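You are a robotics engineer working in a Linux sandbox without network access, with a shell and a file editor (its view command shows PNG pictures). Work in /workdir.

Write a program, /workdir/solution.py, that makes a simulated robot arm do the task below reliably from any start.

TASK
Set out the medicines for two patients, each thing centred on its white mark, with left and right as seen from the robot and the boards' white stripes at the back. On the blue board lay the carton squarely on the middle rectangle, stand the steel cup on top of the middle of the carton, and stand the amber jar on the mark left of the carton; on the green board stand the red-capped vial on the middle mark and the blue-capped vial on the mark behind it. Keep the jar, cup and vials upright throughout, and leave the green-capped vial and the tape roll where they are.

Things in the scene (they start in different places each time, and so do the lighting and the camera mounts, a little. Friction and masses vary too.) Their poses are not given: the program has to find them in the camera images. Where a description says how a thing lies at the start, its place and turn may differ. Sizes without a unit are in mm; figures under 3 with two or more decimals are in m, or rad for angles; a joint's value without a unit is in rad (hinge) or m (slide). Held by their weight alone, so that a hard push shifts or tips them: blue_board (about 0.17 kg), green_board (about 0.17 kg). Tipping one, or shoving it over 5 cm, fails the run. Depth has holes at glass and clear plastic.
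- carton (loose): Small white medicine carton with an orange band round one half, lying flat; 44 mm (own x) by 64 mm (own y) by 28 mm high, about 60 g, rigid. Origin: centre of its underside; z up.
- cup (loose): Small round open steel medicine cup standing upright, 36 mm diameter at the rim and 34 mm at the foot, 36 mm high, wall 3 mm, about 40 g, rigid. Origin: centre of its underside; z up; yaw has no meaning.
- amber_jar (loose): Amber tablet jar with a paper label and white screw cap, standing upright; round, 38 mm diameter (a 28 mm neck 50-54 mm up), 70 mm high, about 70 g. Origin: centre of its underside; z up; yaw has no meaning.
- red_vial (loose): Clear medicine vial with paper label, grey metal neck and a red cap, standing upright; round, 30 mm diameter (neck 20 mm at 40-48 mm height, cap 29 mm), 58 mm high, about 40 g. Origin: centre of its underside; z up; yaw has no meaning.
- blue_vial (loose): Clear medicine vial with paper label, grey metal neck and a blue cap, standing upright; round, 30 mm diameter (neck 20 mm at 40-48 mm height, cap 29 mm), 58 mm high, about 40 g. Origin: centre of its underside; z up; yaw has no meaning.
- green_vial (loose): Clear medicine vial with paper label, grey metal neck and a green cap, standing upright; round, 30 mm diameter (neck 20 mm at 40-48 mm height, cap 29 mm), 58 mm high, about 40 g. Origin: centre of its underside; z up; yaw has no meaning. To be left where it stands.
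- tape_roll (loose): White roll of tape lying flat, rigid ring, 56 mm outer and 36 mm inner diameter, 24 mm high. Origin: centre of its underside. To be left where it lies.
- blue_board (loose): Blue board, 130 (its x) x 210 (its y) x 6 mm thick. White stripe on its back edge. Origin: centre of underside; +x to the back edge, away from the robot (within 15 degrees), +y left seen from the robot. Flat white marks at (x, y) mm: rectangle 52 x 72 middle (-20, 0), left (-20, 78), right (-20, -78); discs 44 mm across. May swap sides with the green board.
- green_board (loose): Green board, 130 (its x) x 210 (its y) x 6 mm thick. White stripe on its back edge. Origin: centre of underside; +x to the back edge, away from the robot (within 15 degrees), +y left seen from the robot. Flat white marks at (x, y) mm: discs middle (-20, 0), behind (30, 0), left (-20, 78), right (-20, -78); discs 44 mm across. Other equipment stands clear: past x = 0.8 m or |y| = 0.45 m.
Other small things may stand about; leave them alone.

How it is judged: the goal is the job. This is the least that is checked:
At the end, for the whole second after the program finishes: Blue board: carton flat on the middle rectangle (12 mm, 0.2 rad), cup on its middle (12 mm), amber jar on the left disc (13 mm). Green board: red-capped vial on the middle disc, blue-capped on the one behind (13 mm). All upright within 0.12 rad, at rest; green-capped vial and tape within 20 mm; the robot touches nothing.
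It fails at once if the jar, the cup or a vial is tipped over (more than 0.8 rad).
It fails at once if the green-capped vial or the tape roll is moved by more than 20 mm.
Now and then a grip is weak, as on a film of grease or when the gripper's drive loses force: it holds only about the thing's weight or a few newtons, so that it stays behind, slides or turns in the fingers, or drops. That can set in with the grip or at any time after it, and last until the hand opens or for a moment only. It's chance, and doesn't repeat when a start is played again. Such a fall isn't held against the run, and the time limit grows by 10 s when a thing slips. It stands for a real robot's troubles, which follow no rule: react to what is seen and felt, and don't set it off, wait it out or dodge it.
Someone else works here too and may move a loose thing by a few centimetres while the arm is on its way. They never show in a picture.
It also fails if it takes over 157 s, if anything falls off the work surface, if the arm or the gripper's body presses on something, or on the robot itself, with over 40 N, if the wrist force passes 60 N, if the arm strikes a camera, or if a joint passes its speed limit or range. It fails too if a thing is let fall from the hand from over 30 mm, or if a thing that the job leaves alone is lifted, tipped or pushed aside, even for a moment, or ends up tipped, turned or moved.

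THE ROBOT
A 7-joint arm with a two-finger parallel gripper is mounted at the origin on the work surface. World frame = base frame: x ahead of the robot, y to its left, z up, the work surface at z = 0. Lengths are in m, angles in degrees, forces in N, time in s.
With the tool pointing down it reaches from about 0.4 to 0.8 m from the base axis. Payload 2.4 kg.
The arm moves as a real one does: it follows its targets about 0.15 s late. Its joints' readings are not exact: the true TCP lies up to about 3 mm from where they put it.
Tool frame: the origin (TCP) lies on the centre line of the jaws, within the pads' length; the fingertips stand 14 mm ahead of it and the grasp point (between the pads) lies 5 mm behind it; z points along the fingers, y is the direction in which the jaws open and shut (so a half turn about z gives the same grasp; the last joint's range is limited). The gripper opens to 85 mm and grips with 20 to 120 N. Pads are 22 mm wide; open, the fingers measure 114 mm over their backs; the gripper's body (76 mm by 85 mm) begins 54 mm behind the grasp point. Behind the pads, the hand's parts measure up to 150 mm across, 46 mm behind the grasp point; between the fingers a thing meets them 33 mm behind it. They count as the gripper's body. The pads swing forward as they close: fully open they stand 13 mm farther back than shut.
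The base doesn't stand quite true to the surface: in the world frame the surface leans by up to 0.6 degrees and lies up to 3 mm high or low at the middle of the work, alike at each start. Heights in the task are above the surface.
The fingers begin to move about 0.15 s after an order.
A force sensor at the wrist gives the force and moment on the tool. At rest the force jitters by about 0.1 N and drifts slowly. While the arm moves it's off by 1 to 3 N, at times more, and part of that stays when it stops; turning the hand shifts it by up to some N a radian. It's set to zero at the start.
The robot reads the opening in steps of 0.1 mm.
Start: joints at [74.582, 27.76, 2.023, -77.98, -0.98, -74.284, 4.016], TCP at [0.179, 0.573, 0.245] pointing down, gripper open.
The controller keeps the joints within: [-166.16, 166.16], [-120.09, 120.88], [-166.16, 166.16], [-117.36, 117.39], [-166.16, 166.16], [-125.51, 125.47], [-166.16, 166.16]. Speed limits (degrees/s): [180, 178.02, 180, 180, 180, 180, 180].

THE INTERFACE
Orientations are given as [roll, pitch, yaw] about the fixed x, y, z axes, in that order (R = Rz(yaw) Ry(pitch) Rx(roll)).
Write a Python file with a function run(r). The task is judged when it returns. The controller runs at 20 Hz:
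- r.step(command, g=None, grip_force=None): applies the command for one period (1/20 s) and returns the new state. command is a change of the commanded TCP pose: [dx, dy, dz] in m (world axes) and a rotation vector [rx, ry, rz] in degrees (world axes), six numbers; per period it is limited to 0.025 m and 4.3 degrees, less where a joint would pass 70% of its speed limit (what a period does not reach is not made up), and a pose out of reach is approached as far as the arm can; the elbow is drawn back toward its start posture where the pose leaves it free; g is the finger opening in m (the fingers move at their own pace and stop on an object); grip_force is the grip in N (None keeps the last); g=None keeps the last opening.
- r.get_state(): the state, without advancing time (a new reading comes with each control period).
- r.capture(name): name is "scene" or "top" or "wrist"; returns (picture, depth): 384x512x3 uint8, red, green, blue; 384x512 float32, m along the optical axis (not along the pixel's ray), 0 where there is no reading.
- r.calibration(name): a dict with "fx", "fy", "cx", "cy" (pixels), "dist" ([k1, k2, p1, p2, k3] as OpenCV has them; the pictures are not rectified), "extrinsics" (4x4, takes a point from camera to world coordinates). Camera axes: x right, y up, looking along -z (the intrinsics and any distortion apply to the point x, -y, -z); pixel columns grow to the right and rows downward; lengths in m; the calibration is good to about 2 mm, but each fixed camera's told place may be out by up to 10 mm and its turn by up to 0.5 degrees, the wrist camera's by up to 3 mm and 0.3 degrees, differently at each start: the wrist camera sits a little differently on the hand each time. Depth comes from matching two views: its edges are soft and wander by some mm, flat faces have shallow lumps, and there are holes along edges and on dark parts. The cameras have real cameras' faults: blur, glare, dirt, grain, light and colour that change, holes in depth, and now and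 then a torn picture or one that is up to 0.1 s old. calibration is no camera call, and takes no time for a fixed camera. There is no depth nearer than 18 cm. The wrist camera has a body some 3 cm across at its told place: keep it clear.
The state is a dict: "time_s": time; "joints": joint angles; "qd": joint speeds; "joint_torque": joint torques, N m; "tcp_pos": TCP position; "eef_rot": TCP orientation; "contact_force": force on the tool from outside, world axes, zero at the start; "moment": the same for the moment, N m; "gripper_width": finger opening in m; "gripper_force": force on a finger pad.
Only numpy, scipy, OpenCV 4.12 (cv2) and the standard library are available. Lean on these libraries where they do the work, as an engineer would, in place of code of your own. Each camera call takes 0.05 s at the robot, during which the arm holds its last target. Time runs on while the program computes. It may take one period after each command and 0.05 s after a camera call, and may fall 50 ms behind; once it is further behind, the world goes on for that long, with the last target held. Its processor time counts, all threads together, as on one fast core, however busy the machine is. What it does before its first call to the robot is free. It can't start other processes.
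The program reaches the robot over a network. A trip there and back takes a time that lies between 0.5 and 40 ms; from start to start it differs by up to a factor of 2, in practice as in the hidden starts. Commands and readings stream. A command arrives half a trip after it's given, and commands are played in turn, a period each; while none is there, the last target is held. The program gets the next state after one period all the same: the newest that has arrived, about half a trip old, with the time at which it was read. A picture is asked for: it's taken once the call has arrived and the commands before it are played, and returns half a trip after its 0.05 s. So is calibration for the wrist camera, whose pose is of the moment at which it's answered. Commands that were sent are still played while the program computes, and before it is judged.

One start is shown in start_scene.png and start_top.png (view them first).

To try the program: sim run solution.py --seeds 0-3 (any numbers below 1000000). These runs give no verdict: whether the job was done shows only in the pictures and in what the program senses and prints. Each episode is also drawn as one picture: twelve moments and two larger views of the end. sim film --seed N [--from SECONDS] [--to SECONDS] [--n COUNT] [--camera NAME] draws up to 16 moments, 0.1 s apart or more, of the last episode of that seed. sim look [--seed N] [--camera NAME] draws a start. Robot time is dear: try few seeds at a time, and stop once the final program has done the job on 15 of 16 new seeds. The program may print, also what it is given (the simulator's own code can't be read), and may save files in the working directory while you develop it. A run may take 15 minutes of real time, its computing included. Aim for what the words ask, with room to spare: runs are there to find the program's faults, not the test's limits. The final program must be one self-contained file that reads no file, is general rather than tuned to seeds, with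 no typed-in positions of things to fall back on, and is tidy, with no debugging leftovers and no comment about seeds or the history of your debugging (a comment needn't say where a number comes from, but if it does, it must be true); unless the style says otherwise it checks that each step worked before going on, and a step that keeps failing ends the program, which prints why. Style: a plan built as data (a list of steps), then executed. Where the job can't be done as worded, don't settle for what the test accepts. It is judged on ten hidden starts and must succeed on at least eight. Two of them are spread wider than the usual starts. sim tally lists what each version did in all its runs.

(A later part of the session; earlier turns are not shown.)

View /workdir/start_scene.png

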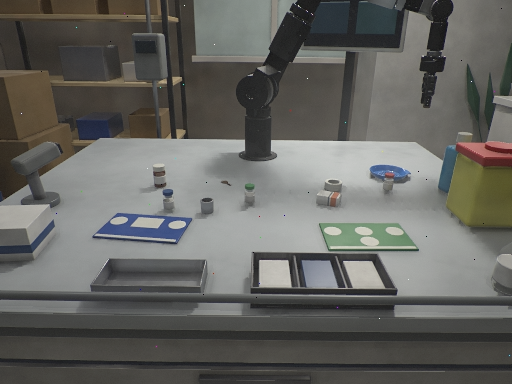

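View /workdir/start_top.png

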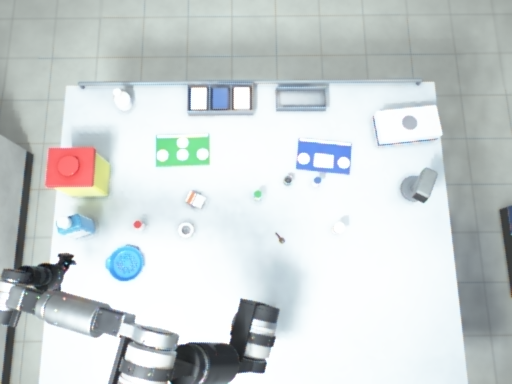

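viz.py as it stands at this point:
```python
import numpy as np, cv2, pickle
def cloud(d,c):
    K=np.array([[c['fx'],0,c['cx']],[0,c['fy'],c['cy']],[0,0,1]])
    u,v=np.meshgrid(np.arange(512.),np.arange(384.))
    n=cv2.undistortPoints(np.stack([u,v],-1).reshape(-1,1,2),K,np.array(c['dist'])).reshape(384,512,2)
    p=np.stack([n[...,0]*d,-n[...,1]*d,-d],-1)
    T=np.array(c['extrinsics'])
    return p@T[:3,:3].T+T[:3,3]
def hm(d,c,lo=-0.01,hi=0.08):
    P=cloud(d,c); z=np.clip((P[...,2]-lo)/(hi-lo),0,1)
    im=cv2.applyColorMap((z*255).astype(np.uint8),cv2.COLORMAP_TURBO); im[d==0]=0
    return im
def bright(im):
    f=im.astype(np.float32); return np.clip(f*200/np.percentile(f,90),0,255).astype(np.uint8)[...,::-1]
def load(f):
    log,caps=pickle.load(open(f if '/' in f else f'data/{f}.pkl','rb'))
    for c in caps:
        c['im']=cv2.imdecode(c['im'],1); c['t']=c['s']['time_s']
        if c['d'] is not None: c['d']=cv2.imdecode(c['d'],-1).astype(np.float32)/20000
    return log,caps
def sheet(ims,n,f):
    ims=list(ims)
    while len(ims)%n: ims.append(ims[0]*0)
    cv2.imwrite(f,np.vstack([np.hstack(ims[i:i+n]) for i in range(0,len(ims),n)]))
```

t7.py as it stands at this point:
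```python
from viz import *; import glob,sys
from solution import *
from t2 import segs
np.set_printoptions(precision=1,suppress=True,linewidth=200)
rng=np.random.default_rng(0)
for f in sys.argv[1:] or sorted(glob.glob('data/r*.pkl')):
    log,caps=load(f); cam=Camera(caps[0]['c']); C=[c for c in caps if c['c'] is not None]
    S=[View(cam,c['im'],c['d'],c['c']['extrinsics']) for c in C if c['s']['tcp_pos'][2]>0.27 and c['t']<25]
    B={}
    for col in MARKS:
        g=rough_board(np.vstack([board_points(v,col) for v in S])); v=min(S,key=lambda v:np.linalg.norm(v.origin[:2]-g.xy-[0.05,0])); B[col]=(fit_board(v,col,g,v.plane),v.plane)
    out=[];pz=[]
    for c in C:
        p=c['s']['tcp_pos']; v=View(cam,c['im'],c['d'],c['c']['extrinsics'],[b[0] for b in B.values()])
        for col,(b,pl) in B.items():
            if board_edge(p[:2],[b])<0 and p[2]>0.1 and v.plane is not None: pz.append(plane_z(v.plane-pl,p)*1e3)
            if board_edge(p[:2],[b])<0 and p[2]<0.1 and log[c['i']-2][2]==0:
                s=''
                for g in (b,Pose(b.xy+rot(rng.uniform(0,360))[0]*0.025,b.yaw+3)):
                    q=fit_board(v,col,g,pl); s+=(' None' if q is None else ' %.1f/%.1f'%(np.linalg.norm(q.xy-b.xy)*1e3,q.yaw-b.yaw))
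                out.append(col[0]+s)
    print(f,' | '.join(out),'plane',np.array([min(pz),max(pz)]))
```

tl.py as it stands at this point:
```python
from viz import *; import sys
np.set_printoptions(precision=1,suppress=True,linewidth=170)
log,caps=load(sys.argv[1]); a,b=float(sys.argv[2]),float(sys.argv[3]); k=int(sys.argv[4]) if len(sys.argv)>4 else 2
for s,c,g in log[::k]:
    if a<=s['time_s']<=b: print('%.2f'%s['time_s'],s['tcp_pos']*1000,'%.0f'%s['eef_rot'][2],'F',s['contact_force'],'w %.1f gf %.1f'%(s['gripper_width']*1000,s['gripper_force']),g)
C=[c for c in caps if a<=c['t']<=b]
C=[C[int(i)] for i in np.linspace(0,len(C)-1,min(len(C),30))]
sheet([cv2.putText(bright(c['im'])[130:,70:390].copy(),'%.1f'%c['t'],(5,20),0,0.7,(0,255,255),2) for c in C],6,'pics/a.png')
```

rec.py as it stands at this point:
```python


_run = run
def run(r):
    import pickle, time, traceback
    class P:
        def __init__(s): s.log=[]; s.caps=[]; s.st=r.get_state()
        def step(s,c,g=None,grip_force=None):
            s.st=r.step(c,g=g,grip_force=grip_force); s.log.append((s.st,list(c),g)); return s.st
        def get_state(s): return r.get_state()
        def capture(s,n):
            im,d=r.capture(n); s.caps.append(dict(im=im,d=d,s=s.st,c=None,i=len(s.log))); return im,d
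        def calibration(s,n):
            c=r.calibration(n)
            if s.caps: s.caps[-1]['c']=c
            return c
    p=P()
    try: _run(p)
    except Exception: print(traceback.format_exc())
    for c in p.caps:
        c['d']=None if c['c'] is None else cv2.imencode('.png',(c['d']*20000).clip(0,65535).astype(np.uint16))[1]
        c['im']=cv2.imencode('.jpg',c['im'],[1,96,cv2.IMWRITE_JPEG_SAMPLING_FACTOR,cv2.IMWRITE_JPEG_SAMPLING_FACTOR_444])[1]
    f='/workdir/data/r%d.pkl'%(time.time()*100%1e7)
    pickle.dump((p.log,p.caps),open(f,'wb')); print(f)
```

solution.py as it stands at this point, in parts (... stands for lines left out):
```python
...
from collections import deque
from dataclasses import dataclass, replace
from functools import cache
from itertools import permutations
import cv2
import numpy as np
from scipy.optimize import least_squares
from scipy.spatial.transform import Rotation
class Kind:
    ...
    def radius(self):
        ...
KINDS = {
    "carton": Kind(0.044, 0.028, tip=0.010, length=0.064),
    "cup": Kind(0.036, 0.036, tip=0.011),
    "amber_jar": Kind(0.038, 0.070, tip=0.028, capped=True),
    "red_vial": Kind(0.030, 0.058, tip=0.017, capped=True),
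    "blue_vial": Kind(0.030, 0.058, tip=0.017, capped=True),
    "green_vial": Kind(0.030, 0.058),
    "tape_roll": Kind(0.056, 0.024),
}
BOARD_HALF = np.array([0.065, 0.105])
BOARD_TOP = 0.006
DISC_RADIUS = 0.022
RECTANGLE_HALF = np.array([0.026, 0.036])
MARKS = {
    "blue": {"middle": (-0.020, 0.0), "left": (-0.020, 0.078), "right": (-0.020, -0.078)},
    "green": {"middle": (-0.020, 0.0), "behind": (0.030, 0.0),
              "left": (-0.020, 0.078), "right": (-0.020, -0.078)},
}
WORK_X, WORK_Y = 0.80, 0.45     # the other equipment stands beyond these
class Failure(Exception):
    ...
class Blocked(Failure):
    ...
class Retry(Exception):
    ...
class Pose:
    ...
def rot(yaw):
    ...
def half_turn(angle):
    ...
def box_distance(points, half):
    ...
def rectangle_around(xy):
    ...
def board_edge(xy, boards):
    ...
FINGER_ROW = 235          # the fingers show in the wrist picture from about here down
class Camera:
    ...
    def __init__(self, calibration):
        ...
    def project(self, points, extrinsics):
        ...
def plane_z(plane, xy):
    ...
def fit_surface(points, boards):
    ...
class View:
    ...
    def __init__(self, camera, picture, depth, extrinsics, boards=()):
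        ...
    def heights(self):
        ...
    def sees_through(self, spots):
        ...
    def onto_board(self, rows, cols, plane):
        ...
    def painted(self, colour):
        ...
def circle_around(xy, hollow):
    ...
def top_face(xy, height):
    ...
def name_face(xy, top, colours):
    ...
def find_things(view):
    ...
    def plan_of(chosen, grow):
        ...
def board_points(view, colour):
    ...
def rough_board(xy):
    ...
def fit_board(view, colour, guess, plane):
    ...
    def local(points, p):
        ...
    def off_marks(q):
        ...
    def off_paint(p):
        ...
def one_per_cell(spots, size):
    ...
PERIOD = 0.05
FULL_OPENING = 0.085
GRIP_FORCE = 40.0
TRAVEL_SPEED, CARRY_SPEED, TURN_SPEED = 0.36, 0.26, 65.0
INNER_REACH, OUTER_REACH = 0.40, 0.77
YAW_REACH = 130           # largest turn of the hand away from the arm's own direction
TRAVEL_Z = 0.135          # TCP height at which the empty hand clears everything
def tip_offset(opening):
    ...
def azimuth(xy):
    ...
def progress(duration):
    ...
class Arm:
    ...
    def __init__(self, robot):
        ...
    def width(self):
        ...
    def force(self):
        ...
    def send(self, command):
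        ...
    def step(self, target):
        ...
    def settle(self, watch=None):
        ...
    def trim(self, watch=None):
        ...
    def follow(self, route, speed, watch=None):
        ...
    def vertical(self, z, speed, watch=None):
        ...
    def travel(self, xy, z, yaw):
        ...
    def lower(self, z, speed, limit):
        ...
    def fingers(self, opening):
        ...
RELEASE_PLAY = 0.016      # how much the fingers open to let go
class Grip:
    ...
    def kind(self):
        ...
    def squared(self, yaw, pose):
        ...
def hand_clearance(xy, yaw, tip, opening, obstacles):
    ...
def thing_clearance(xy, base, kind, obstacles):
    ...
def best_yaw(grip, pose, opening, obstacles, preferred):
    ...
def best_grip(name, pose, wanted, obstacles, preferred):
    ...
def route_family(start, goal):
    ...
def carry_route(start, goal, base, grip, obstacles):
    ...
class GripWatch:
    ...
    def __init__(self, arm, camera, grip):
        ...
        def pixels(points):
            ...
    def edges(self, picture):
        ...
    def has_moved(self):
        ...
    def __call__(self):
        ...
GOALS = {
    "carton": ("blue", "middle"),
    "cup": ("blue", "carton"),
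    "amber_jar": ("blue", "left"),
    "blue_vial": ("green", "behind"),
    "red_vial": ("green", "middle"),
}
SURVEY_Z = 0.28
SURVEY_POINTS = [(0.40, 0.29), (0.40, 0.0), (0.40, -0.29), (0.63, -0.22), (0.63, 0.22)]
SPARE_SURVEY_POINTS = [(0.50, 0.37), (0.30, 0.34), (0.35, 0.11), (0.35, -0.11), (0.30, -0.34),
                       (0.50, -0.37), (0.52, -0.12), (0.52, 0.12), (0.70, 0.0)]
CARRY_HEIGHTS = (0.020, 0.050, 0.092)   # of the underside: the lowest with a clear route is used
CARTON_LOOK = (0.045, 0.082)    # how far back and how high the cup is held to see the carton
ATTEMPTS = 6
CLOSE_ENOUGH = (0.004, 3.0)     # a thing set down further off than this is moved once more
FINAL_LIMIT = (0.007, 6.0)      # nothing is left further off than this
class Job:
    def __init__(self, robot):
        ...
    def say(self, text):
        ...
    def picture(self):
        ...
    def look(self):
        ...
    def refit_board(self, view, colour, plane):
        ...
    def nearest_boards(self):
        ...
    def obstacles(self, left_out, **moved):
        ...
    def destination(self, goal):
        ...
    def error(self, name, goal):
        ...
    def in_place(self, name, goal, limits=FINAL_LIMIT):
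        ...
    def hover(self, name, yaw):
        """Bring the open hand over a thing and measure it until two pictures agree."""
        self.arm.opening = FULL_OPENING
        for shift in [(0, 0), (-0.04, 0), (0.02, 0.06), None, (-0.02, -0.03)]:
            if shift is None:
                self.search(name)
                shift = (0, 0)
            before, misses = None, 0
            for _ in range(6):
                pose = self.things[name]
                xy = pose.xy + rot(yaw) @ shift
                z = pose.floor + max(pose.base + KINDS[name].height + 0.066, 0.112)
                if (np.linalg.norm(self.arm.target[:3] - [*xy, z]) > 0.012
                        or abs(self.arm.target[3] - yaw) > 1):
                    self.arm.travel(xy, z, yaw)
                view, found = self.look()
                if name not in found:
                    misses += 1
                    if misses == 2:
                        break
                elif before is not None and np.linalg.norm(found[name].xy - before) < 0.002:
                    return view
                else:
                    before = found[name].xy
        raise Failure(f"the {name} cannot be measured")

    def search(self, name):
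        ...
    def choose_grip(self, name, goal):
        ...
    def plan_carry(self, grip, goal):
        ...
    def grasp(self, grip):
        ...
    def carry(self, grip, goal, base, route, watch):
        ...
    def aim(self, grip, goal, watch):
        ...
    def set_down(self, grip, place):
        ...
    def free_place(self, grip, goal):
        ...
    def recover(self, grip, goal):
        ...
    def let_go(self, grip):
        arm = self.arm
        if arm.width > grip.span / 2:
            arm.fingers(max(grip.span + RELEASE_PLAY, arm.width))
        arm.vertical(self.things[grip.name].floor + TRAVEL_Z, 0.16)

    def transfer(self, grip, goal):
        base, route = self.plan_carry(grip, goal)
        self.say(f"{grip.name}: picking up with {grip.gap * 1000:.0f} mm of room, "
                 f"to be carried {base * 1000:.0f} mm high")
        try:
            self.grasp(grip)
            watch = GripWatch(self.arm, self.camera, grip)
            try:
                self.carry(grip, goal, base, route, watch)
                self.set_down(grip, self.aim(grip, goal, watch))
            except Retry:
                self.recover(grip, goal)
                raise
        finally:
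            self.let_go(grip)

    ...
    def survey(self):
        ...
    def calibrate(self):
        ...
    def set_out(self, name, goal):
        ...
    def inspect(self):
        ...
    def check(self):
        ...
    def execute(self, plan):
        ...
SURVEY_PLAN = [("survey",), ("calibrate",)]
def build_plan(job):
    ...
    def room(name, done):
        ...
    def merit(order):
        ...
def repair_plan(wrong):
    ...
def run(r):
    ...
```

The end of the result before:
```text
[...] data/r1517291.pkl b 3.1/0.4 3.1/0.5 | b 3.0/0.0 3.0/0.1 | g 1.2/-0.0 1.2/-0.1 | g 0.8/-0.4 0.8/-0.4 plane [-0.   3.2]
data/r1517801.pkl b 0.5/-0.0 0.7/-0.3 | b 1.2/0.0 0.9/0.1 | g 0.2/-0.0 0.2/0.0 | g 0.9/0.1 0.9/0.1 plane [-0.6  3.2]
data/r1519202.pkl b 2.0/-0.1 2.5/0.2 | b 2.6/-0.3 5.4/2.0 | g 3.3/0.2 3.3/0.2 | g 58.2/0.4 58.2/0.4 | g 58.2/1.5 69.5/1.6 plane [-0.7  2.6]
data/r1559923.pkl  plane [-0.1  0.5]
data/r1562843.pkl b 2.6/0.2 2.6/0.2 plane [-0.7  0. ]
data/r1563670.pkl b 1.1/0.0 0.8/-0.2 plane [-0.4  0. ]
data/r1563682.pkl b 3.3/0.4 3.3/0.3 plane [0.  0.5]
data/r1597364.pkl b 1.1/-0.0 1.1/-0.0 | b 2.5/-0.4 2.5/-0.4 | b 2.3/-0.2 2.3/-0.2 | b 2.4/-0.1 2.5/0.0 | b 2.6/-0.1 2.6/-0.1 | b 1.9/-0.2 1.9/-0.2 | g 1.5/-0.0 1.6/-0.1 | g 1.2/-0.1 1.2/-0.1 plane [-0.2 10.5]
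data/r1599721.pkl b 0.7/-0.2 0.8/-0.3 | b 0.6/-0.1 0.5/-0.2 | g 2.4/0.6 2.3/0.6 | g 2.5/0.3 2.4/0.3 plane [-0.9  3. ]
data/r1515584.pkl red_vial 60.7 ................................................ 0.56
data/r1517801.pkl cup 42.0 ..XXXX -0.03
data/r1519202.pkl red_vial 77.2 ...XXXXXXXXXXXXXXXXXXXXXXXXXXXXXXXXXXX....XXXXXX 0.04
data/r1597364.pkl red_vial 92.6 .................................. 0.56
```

```bash
cd /workdir; python3 - <<'E'
s=open('part2.py').read()
s=s.replace('''        self.arm.opening = FULL_OPENING
        for shift in''','''        for shift in''')
s=s.replace('''        arm.vertical(self.things[grip.name].floor + TRAVEL_Z, 0.16)
''','''        arm.vertical(self.things[grip.name].floor + TRAVEL_Z, 0.16)
        arm.fingers(FULL_OPENING)
        arm.settle()
''')
s=s.replace('''        arm.fingers(FULL_OPENING)
        arm.settle()
''','''        arm.opening = FULL_OPENING
        arm.settle()
''')
open('part2.py','w').write(s)
E
cat part1.py part2.py > solution.py; cat solution.py rec.py > dev.py; sim run dev.py --seeds 9-12 | grep -v "picking up"
```

```text
seed 9: ran (99.32 s, 0.93 s of it while the program computed)
  peaks (forces smoothed over 0.04 s; joint_speed as a share of its limit): {'wrist_N': 12.56, 'joint_speed': 0.43}; upsets: ['carton was moved 22 mm at 13.4 s']
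  printed:
      12.6 s  the camera's told place is out by [ 0.6 -1.7] mm
      28.1 s  carton: in place, 0.7 mm off
      47.3 s  cup: in place, 1.0 mm off
      54.0 s  amber_jar: it is down, but the grip was too slack to feel it
      55.5 s  amber_jar: the grip went weak
      67.3 s  amber_jar: in place, 0.9 mm off
      81.6 s  blue_vial: in place, 0.9 mm off
      94.9 s  red_vial: in place, 0.7 mm off
      97.6 s  all in place: carton 0.9 mm, cup 0.2 mm, amber_jar 0.7 mm, blue_vial 0.2 mm, red_vial 0.5 mm; carton turned 0.3 degrees
    /workdir/data/r1632397.pkl
seed 10: ran (96.48 s, 0.56 s of it while the program computed)
  peaks (forces smoothed over 0.04 s; joint_speed as a share of its limit): {'wrist_N': 11.81, 'joint_speed': 0.36}
  printed:
      12.4 s  the camera's told place is out by [-1.3  1.6] mm
      27.7 s  carton: in place, 1.6 mm off
      48.2 s  cup: in place, 0.6 mm off
      60.4 s  amber_jar: in place, 0.9 mm off
      73.5 s  blue_vial: in place, 1.4 mm off
      91.3 s  red_vial: in place, 0.9 mm off
      94.6 s  all in place: carton 0.5 mm, cup 1.1 mm, amber_jar 1.4 mm, blue_vial 1.2 mm, red_vial 1.1 mm; carton turned 1.0 degrees
    /workdir/data/r1631014.pkl
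seed 11: ran (108.32 s, 1.13 s of it while the program computed)
  peaks (forces smoothed over 0.04 s; joint_speed as a share of its limit): {'wrist_N': 15.45, 'joint_speed': 0.33}
  printed:
      12.9 s  the camera's told place is out by [-2.3 -1.9] mm
      26.8 s  carton: in place, 1.2 mm off
      46.3 s  cup: in place, 1.2 mm off
      52.9 s  amber_jar: it is down, but the grip was too slack to feel it
      54.5 s  amber_jar: the grip went weak
      67.4 s  amber_jar: in place, 0.2 mm off
      85.3 s  blue_vial: in place, 0.8 mm off
     103.2 s  red_vial: in place, 1.9 mm off
     106.4 s  all in place: carton 0.2 mm, cup 0.4 mm, amber_jar 1.3 mm, blue_vial 0.6 mm, red_vial 1.4 mm; carton turned 0.9 degrees
    /workdir/data/r1633156.pkl
seed 12: ran (104.4 s, 1.18 s of it while the program computed)
  peaks (forces smoothed over 0.04 s; joint_speed as a share of its limit): {'wrist_N': 15.26, 'joint_speed': 0.36}
  printed:
      12.6 s  the camera's told place is out by [1.3 0.1] mm
      26.3 s  carton: in place, 1.8 mm off
      42.4 s  cup: in place, 0.5 mm off
      49.6 s  amber_jar: it is down, but the grip was too slack to feel it
      51.1 s  amber_jar: the grip went weak
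      64.9 s  amber_jar: in place, 1.1 mm off
      72.0 s  blue_vial: it is down, but the grip was too slack to feel it
      73.5 s  blue_vial: the grip went weak
      85.3 s  blue_vial: in place, 1.5 mm off
      99.6 s  red_vial: in place, 1.0 mm off
     102.4 s  all in place: carton 1.0 mm, cup 0.6 mm, amber_jar 1.4 mm, blue_vial 1.3 mm, red_vial 0.6 mm; carton turned 0.0 degrees
    /workdir/data/r1632449.pkl
seed 9 drawn, picture: /workdir/pics/film_21_9.png
seed 10 drawn, picture: /workdir/pics/film_21_10.png
seed 11 drawn, picture: /workdir/pics/film_21_11.png
seed 12 drawn, picture: /workdir/pics/film_21_12.png
4 run
```

```bash
cd /workdir; sed 's/s.log.append((s.st,list(c),g)); return s.st/s.log.append((s.st,list(c),g)); return dict(s.st,gripper_force=40.0)/' rec.py > rec_mask.py; cat solution.py rec_mask.py > dev_mask.py; sim run dev_mask.py --seeds 13-16 | grep -v "picking up"
cat > t9.py <<'E'
from viz import *; import sys
for f in sys.argv[1:]:
    log,caps=load(f); on=False; out=[]
    for i,(s,c,g) in enumerate(log):
        w=g==0 and s['gripper_width']>0.02 and 0.3<s['gripper_force']<13 and abs(log[i-1][0]['gripper_width']-s['gripper_width'])<0.001
        if w and not on: out.append('%.1f(%.0fN z%.0f)'%(s['time_s'],s['gripper_force'],s['tcp_pos'][2]*1e3))
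        on=w
    print(f,out)
E
python3 t9.py $(ls -t data/r*.pkl | head -8)
```

```text
seed 13: ran (100.66 s, 0.66 s of it while the program computed)
  peaks (forces smoothed over 0.04 s; joint_speed as a share of its limit): {'wrist_N': 17.54, 'joint_speed': 0.32}; upsets: ['carton was moved 32 mm at 4.5 s']
  printed:
      12.9 s  the camera's told place is out by [ 0.6 -2.4] mm
      26.6 s  carton: in place, 0.5 mm off
      42.7 s  cup: in place, 0.7 mm off
      51.1 s  amber_jar: it is down, but the grip was too slack to feel it
      52.7 s  amber_jar: it slid in the fingers
      64.6 s  amber_jar: in place, 0.6 mm off
      78.4 s  blue_vial: in place, 0.6 mm off
      95.4 s  red_vial: in place, 0.8 mm off
      98.8 s  all in place: carton 0.1 mm, cup 0.4 mm, amber_jar 1.1 mm, blue_vial 0.7 mm, red_vial 0.7 mm; carton turned 0.5 degrees
    /workdir/data/r1652924.pkl
seed 14: ran (97.83 s, 0.78 s of it while the program computed)
  peaks (forces smoothed over 0.04 s; joint_speed as a share of its limit): {'wrist_N': 14.03, 'joint_speed': 0.41}
  printed:
      12.4 s  the camera's told place is out by [-0.8 -1.4] mm
      29.0 s  carton: in place, 0.6 mm off
      37.1 s  cup: it is down, but the grip was too slack to feel it
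      38.8 s  cup: it slid in the fingers
      53.3 s  cup: in place, 0.2 mm off
      66.1 s  amber_jar: in place, 0.4 mm off
      79.7 s  blue_vial: in place, 0.6 mm off
      92.7 s  red_vial: in place, 0.8 mm off
      95.9 s  all in place: carton 0.8 mm, cup 1.1 mm, amber_jar 1.3 mm, blue_vial 0.9 mm, red_vial 0.8 mm; carton turned 0.2 degrees
    /workdir/data/r1653988.pkl
seed 15: ran (96.13 s, 0.98 s of it while the program computed)
  peaks (forces smoothed over 0.04 s; joint_speed as a share of its limit): {'wrist_N': 14.24, 'joint_speed': 0.4}
  printed:
      12.8 s  the camera's told place is out by [0.2 2.2] mm
      27.2 s  carton: in place, 0.7 mm off
      51.7 s  cup: in place, 0.3 mm off
      64.2 s  amber_jar: in place, 0.4 mm off
      77.1 s  blue_vial: in place, 0.7 mm off
      91.2 s  red_vial: in place, 1.2 mm off
      94.2 s  all in place: carton 0.6 mm, cup 0.3 mm, amber_jar 2.0 mm, blue_vial 0.6 mm, red_vial 1.2 mm; carton turned 0.7 degrees
    /workdir/data/r1653230.pkl
seed 16: ran (88.67 s, 0.63 s of it while the program computed)
  peaks (forces smoothed over 0.04 s; joint_speed as a share of its limit): {'wrist_N': 13.63, 'joint_speed': 0.33}; upsets: ['carton was moved 20 mm at 9.8 s']
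  printed:
      12.6 s  the camera's told place is out by [-1.3 -0.3] mm
      25.4 s  carton: in place, 0.9 mm off
      42.3 s  cup: in place, 0.0 mm off
      57.1 s  amber_jar: in place, 1.1 mm off
      70.0 s  blue_vial: in place, 1.5 mm off
      83.6 s  red_vial: in place, 1.6 mm off
      86.8 s  all in place: carton 0.4 mm, cup 0.6 mm, amber_jar 0.8 mm, blue_vial 0.3 mm, red_vial 0.9 mm; carton turned 0.5 degrees
    /workdir/data/r1652188.pkl
seed 13 drawn, picture: /workdir/pics/film_25_13.png
seed 14 drawn, picture: /workdir/pics/film_25_14.png
seed 15 drawn, picture: /workdir/pics/film_25_15.png
seed 16 drawn, picture: /workdir/pics/film_25_16.png
4 run
data/r1653988.pkl ['33.7(1N z25)']
data/r1653230.pkl []
data/r1652924.pkl ['47.6(9N z42)']
data/r1652188.pkl []
data/r1633156.pkl ['51.4(9N z41)']
data/r1632449.pkl ['47.9(4N z44)', '70.4(2N z34)']
data/r1632397.pkl ['52.3(2N z41)']
data/r1631014.pkl []
```

```bash
cd /workdir; cat > inj1.py <<'E'

_carry=Job.carry; _hit=set(); _inj={'n':0}
_send=Arm.send
def send(self,command):
    if _inj['n']>0 and self.opening==0:
        _inj['n']-=1
        self.state=dict(self.robot.step(list(command),g=_inj['w'],grip_force=40),gripper_force=40.)
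        return
    _send(self,command); self.state=dict(self.state,gripper_force=40.)
Arm.send=send
def carry(self,grip,goal,base,route,watch):
    mode={'carton':0.012,'amber_jar':0.06,'red_vial':0.03,'blue_vial':0.09}.get(grip.name)
    class W:
        def __call__(w):
            if mode and grip.name not in _hit and watch.lifted and board_edge(self.arm.target[:2],[self.boards[goal[0]]])<mode:
                _hit.add(grip.name); _inj.update(n=9,w=grip.span+0.002); self.say('INJECT drop '+grip.name)
            watch()
        def __setattr__(w,k,v): setattr(watch,k,v)
    _carry(self,grip,goal,base,route,W())
Job.carry=carry
E
cat solution.py inj1.py rec.py > dev_inj1.py
cat > inj2.py <<'E'

_dest=Job.destination
def dest(self,goal):
    b=self.boards[goal[0]]; fl=plane_z(self.board_planes[goal[0]],b.xy)
    if goal[1]=='edge': return Pose(b.xy+rot(b.yaw)@(-0.072,0),b.yaw,BOARD_TOP,fl)
    if goal[1]=='off': return Pose(b.xy+rot(b.yaw)@(-0.010,-0.008),b.yaw+10,BOARD_TOP,fl)
    if goal[1]=='inner':
        p=self.things['red_vial'].xy
        if 'in' not in _m:
            c=[rot(a)@[0.38,0] for a in range(-40,41,5)]; _m['in']=max(c,key=lambda x:min(thing_clearance(x,0,KINDS['cup'],self.obstacles('red_vial')),0.07)-0.05*np.linalg.norm(x-p))
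        return Pose(_m['in'],0,0,plane_z(self.board_planes[goal[0]],_m['in']))
    return _dest(self,goal)
_m={}
Job.destination=dest
def run(r):
    global GOALS
    j=Job(r); j.execute(SURVEY_PLAN)
    def once(n,g):
        j.hover(n,j.choose_grip(n,g).yaw); gr=j.choose_grip(n,g); j.hover(n,gr.yaw)
        try: j.transfer(j.choose_grip(n,g),g)
        except Retry as e: j.say('retry %s'%e)
    once('carton',('blue','edge')); j.hover('carton',j.arm.target[3]); j.say(str(j.things['carton']))
    once('carton',('blue','off')); j.hover('carton',j.arm.target[3])
    j.set_out('cup',GOALS['cup'])
    once('red_vial',('green','inner')); j.set_out('red_vial',GOALS['red_vial'])
    del GOALS['amber_jar'],GOALS['blue_vial']
    j.check()
E
cat solution.py inj2.py rec.py > dev_inj2.py; (sim run dev_inj1.py --seeds 4,16 > o1.txt 2>&1; sim run dev_inj2.py --seeds 4 > o2.txt 2>&1); cat o1.txt o2.txt
```

```text
seed 4: ran (121.14 s, 1.03 s of it while the program computed)
  peaks (forces smoothed over 0.04 s; joint_speed as a share of its limit): {'wrist_N': 19.2, 'joint_speed': 0.38}
  printed:
      12.6 s  the camera's told place is out by [ 0.4 -0.3] mm
      14.0 s  carton: picking up with 47 mm of room, to be carried 20 mm high
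      19.5 s  INJECT drop carton
      23.3 s  carton: it slid in the fingers
      24.4 s  carton: picking up with 47 mm of room, to be carried 20 mm high
      34.0 s  carton: in place, 0.8 mm off
      35.4 s  cup: picking up with 29 mm of room, to be carried 50 mm high
      48.5 s  cup: in place, 0.2 mm off
      50.2 s  amber_jar: picking up with 26 mm of room, to be carried 20 mm high
      56.2 s  INJECT drop amber_jar
      59.1 s  amber_jar: it slid in the fingers
      59.1 s  amber_jar: picking up with 26 mm of room, to be carried 20 mm high
      69.0 s  amber_jar: in place, 0.9 mm off
      70.9 s  blue_vial: picking up with 27 mm of room, to be carried 20 mm high
      78.3 s  INJECT drop blue_vial
      82.4 s  blue_vial: it is down, but the grip was too slack to feel it
      83.7 s  blue_vial: it slid in the fingers
      84.7 s  blue_vial: picking up with 101 mm of room, to be carried 20 mm high
      95.2 s  blue_vial: in place, 1.2 mm off
      97.0 s  red_vial: picking up with 17 mm of room, to be carried 20 mm high
     102.8 s  INJECT drop red_vial
     106.1 s  red_vial: it slid in the fingers
     106.6 s  red_vial: picking up with 17 mm of room, to be carried 20 mm high
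     116.1 s  red_vial: in place, 1.2 mm off
     119.2 s  all in place: carton 1.1 mm, cup 1.9 mm, amber_jar 1.3 mm, blue_vial 0.7 mm, red_vial 0.5 mm; carton turned 1.1 degrees
    /workdir/data/r1676915.pkl
seed 16: ran (122.37 s, 0.82 s of it while the program computed)
  peaks (forces smoothed over 0.04 s; joint_speed as a share of its limit): {'wrist_N': 22.24, 'joint_speed': 0.33}; upsets: ['carton was moved 20 mm at 9.8 s']
  printed:
      12.6 s  the camera's told place is out by [-1.3 -0.3] mm
      13.8 s  carton: picking up with 47 mm of room, to be carried 20 mm high
      19.5 s  INJECT drop carton
      23.0 s  carton: it slid in the fingers
      23.5 s  carton: picking up with 105 mm of room, to be carried 20 mm high
      33.1 s  carton: in place, 0.4 mm off
      34.7 s  cup: picking up with 40 mm of room, to be carried 50 mm high
      50.0 s  cup: in place, 1.5 mm off
      51.7 s  amber_jar: picking up with 28 mm of room, to be carried 20 mm high
      58.6 s  INJECT drop amber_jar
      61.4 s  amber_jar: it slid in the fingers
      62.4 s  amber_jar: picking up with 28 mm of room, to be carried 20 mm high
      73.0 s  amber_jar: in place, 1.5 mm off
      75.3 s  blue_vial: picking up with 62 mm of room, to be carried 20 mm high
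      79.5 s  INJECT drop blue_vial
      83.2 s  blue_vial: it is down, but the grip was too slack to feel it
      84.8 s  blue_vial: it slid in the fingers
      84.8 s  blue_vial: picking up with 69 mm of room, to be carried 20 mm high
      95.7 s  blue_vial: in place, 1.3 mm off
      97.4 s  red_vial: picking up with 17 mm of room, to be carried 20 mm high
     103.2 s  INJECT drop red_vial
     106.8 s  red_vial: it slid in the fingers
     107.4 s  red_vial: picking up with 17 mm of room, to be carried 20 mm high
     117.3 s  red_vial: in place, 1.1 mm off
     120.4 s  all in place: carton 0.4 mm, cup 0.7 mm, amber_jar 1.7 mm, blue_vial 0.4 mm, red_vial 0.8 mm; carton turned 0.0 degrees
    /workdir/data/r1678118.pkl
seed 4 drawn, picture: /workdir/pics/film_27_4.png
seed 16 drawn, picture: /workdir/pics/film_27_16.png
2 run
seed 4: ran (121.17 s, 0.89 s of it while the program computed)
  peaks (forces smoothed over 0.04 s; joint_speed as a share of its limit): {'wrist_N': 28.89, 'joint_speed': 0.44}
  printed:
      12.7 s  the camera's told place is out by [ 0.6 -0.4] mm
      14.6 s  carton: picking up with 47 mm of room, to be carried 20 mm high
      26.8 s  Pose(xy=array([0.57237689, 0.11895871]), yaw=0.026757225394248962, base=np.float64(0.004815358633954051), floor=np.float64(-0.0028117912490748694))
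      26.8 s  carton: picking up with 71 mm of room, to be carried 20 mm high
      37.6 s  cup: picking up with 29 mm of room, to be carried 50 mm high
      50.8 s  cup: in place, 0.5 mm off
      52.8 s  red_vial: picking up with 87 mm of room, to be carried 20 mm high
      62.1 s  red_vial: picking up with 95 mm of room, to be carried 20 mm high
      73.5 s  red_vial: in place, 1.1 mm off
      78.2 s  out of place: carton
      78.8 s  cup: picking up with 17 mm of room, to be carried 50 mm high
      92.0 s  cup: in place, 1.2 mm off
      93.2 s  carton: picking up with 34 mm of room, to be carried 20 mm high
     102.3 s  carton: in place, 0.8 mm off
     103.2 s  cup: picking up with 29 mm of room, to be carried 50 mm high
     115.1 s  cup: in place, 0.8 mm off
     119.2 s  all in place: carton 1.0 mm, cup 2.3 mm, red_vial 0.7 mm; carton turned 0.2 degrees
    /workdir/data/r1698018.pkl
seed 4 drawn, picture: /workdir/pics/film_28_4.png
1 run
```

```bash
cd /workdir; python3 t7.py r1676915 r1678118; python3 tl.py r1676915 78 84.7 3 | cut -c1-90; sim film --seed 4 --from 20 --to 28 --n 4 --camera wrist
```

View /workdir/pics/a.png

View /workdir/pics/film_27_16.png

```text
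r1676915 b 2.1/-0.9 1.9/-1.2 | b 2.0/-0.6 1.9/-0.7 | g 1.4/0.1 1.4/0.2 | g 1.3/0.0 1.3/-0.0 plane [-0.4  0.8]
r1678118 b 14.2/0.8 14.0/0.6 | b 14.0/0.5 14.1/0.6 | b 13.9/0.4 50.6/1.8 | g 4.0/0.4 4.0/0.4 | g 2.1/-0.1 2.2/-0.0 plane [-0.4  0.5]
78.13 [535.9 -43.4  49.2] 104 F [ 0.7 -0.4 -0.4] w 28.9 gf 39.4 0.0
78.42 [566.3 -76.6  48.9] 103 F [ 1.5 -0.5 -0.8] w 28.9 gf 39.4 0.032
78.63 [ 588.1 -100.5   48.8] 102 F [1.1 0.1 0.1] w 32.0 gf 0.0 0.032
79.05 [ 613.9 -128.8   48.6] 101 F [ 1.6 -0.4  0.2] w 32.0 gf 0.0 0.032
79.20 [ 614.5 -130.9   47.7] 101 F [ 0.9 -0.5 -0.1] w 32.0 gf 0.0 0.0
79.35 [ 615.1 -130.3   47.8] 101 F [ 0.8 -0.4 -0. ] w 28.4 gf 0.0 0.0
79.50 [ 615.  -130.5   48.2] 101 F [ 0.8 -0.4 -0.2] w 6.2 gf 0.0 0.0
79.65 [ 615.  -130.7   48.3] 101 F [ 0.8 -0.5 -0. ] w 0.0 gf 0.0 0.0
79.80 [ 615.  -130.8   48.3] 101 F [ 0.8 -0.5  0. ] w 0.0 gf 0.0 0.0
79.95 [ 615.  -130.9   48.2] 101 F [ 0.8 -0.4  0.1] w 0.0 gf 0.0 0.0
80.10 [ 615.1 -130.9   46.9] 101 F [ 0.7 -0.2  0.2] w 0.0 gf 0.0 0.0
80.25 [ 615.2 -130.9   44.5] 101 F [ 0.8 -0.1  0.1] w 0.0 gf 0.0 0.0
80.40 [ 615.4 -130.9   41.5] 101 F [ 0.6 -0.7  0.4] w 0.0 gf 0.0 0.0
80.55 [ 615.1 -130.9   37.7] 101 F [ 0.3 -0.6  0. ] w 0.0 gf 0.0 0.0
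80.70 [ 614.9 -130.9   35.7] 101 F [ 0.7 -0.7  0. ] w 0.0 gf 0.0 0.0
80.85 [ 614.5 -130.8   34.4] 101 F [ 0.5 -0.7 -0.3] w 0.0 gf 0.0 0.0
81.00 [ 614.7 -130.8   34.7] 101 F [ 0.6 -0.4 -0. ] w 0.0 gf 0.0 0.0
81.15 [ 615.  -130.9   34.6] 101 F [ 0.6 -0.5  0.1] w 0.0 gf 0.0 0.0
81.30 [ 615.  -130.9   33.3] 101 F [ 0.7 -0.6 -0. ] w 0.0 gf 0.0 0.0
81.45 [ 615.2 -130.9   32. ] 101 F [ 0.9 -0.5  0. ] w 0.0 gf 0.0 0.0
81.60 [ 615.4 -130.9   30.8] 101 F [ 0.8 -0.5  0.1] w 0.0 gf 0.0 0.0
81.75 [ 615.2 -130.9   28.6] 101 F [ 1.  -0.6  0.4] w 0.0 gf 0.0 0.0
81.90 [ 615.  -130.9   26.4] 101 F [ 0.8 -0.5 -0.2] w 0.0 gf 0.0 0.0
82.05 [ 615.  -130.9   24.5] 101 F [ 0.8 -0.7 -0.1] w 0.0 gf 0.0 0.0
82.20 [ 614.9 -130.9   23.1] 101 F [ 0.9 -0.6  0.1] w 0.0 gf 0.0 0.0
82.35 [ 614.9 -130.9   22.3] 101 F [ 1.  -0.6  0.2] w 0.0 gf 0.0 0.0
82.50 [ 614.6 -130.8   21.7] 101 F [ 1.1 -0.3 -0.1] w 0.0 gf 0.0 0.0
82.65 [ 614.7 -130.8   23.8] 101 F [ 1.4 -0.3 -0.7] w 0.0 gf 0.0 0.0
82.80 [ 613.2 -130.6   37.2] 101 F [ 0.7 -0.3 -1. ] w 0.0 gf 0.0 0.0
82.95 [ 614.9 -130.9   61. ] 101 F [ 0.2  0.1 -0.3] w 0.0 gf 0.0 0.0
83.10 [ 615.2 -130.9   84.8] 101 F [ 0.5 -0.1  0.3] w 0.0 gf 0.0 0.0
83.25 [ 615.2 -130.9  107.8] 101 F [ 1.3 -0.4  0. ] w 0.0 gf 0.0 0.0
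83.40 [ 615.6 -131.   126.1] 101 F [ 1.1 -0.5  0.7] w 0.0 gf 0.0 0.0
83.55 [ 615.2 -130.9  131.5] 101 F [ 1.1 -0.4  0.4] w 0.0 gf 0.0 0.085
83.70 [ 614.9 -130.8  131.5] 101 F [ 1.  -0.3  0.1] w 18.4 gf 0.0 0.085
83.85 [ 615.8 -131.   131. ] 101 F [ 0.8 -0.4  0.6] w 40.7 gf 0.0 0.085
84.00 [ 615.  -130.9  123.3] 100 F [ 0.4 -0.3 -0.4] w 62.9 gf 0.0 0.085
84.15 [ 615.  -130.9  121.6] 100 F [ 1.1 -0.4  0. ] w 83.2 gf 0.0 0.085
84.38 [ 614.2 -128.7  120.4] 100 F [ 1.1 -2.8 -0.3] w 85.0 gf 0.0 0.085
84.53 [ 610.2 -108.6  120.7] 100 F [ 0.4  0.9 -0.4] w 85.0 gf 0.0 0.085
84.68 [ 610.6 -102.9  122.1] 100 F [ 0.9 -0.2  0.3] w 85.0 gf 0.0 0.085
picture: /workdir/pics/part_1_4.png
```

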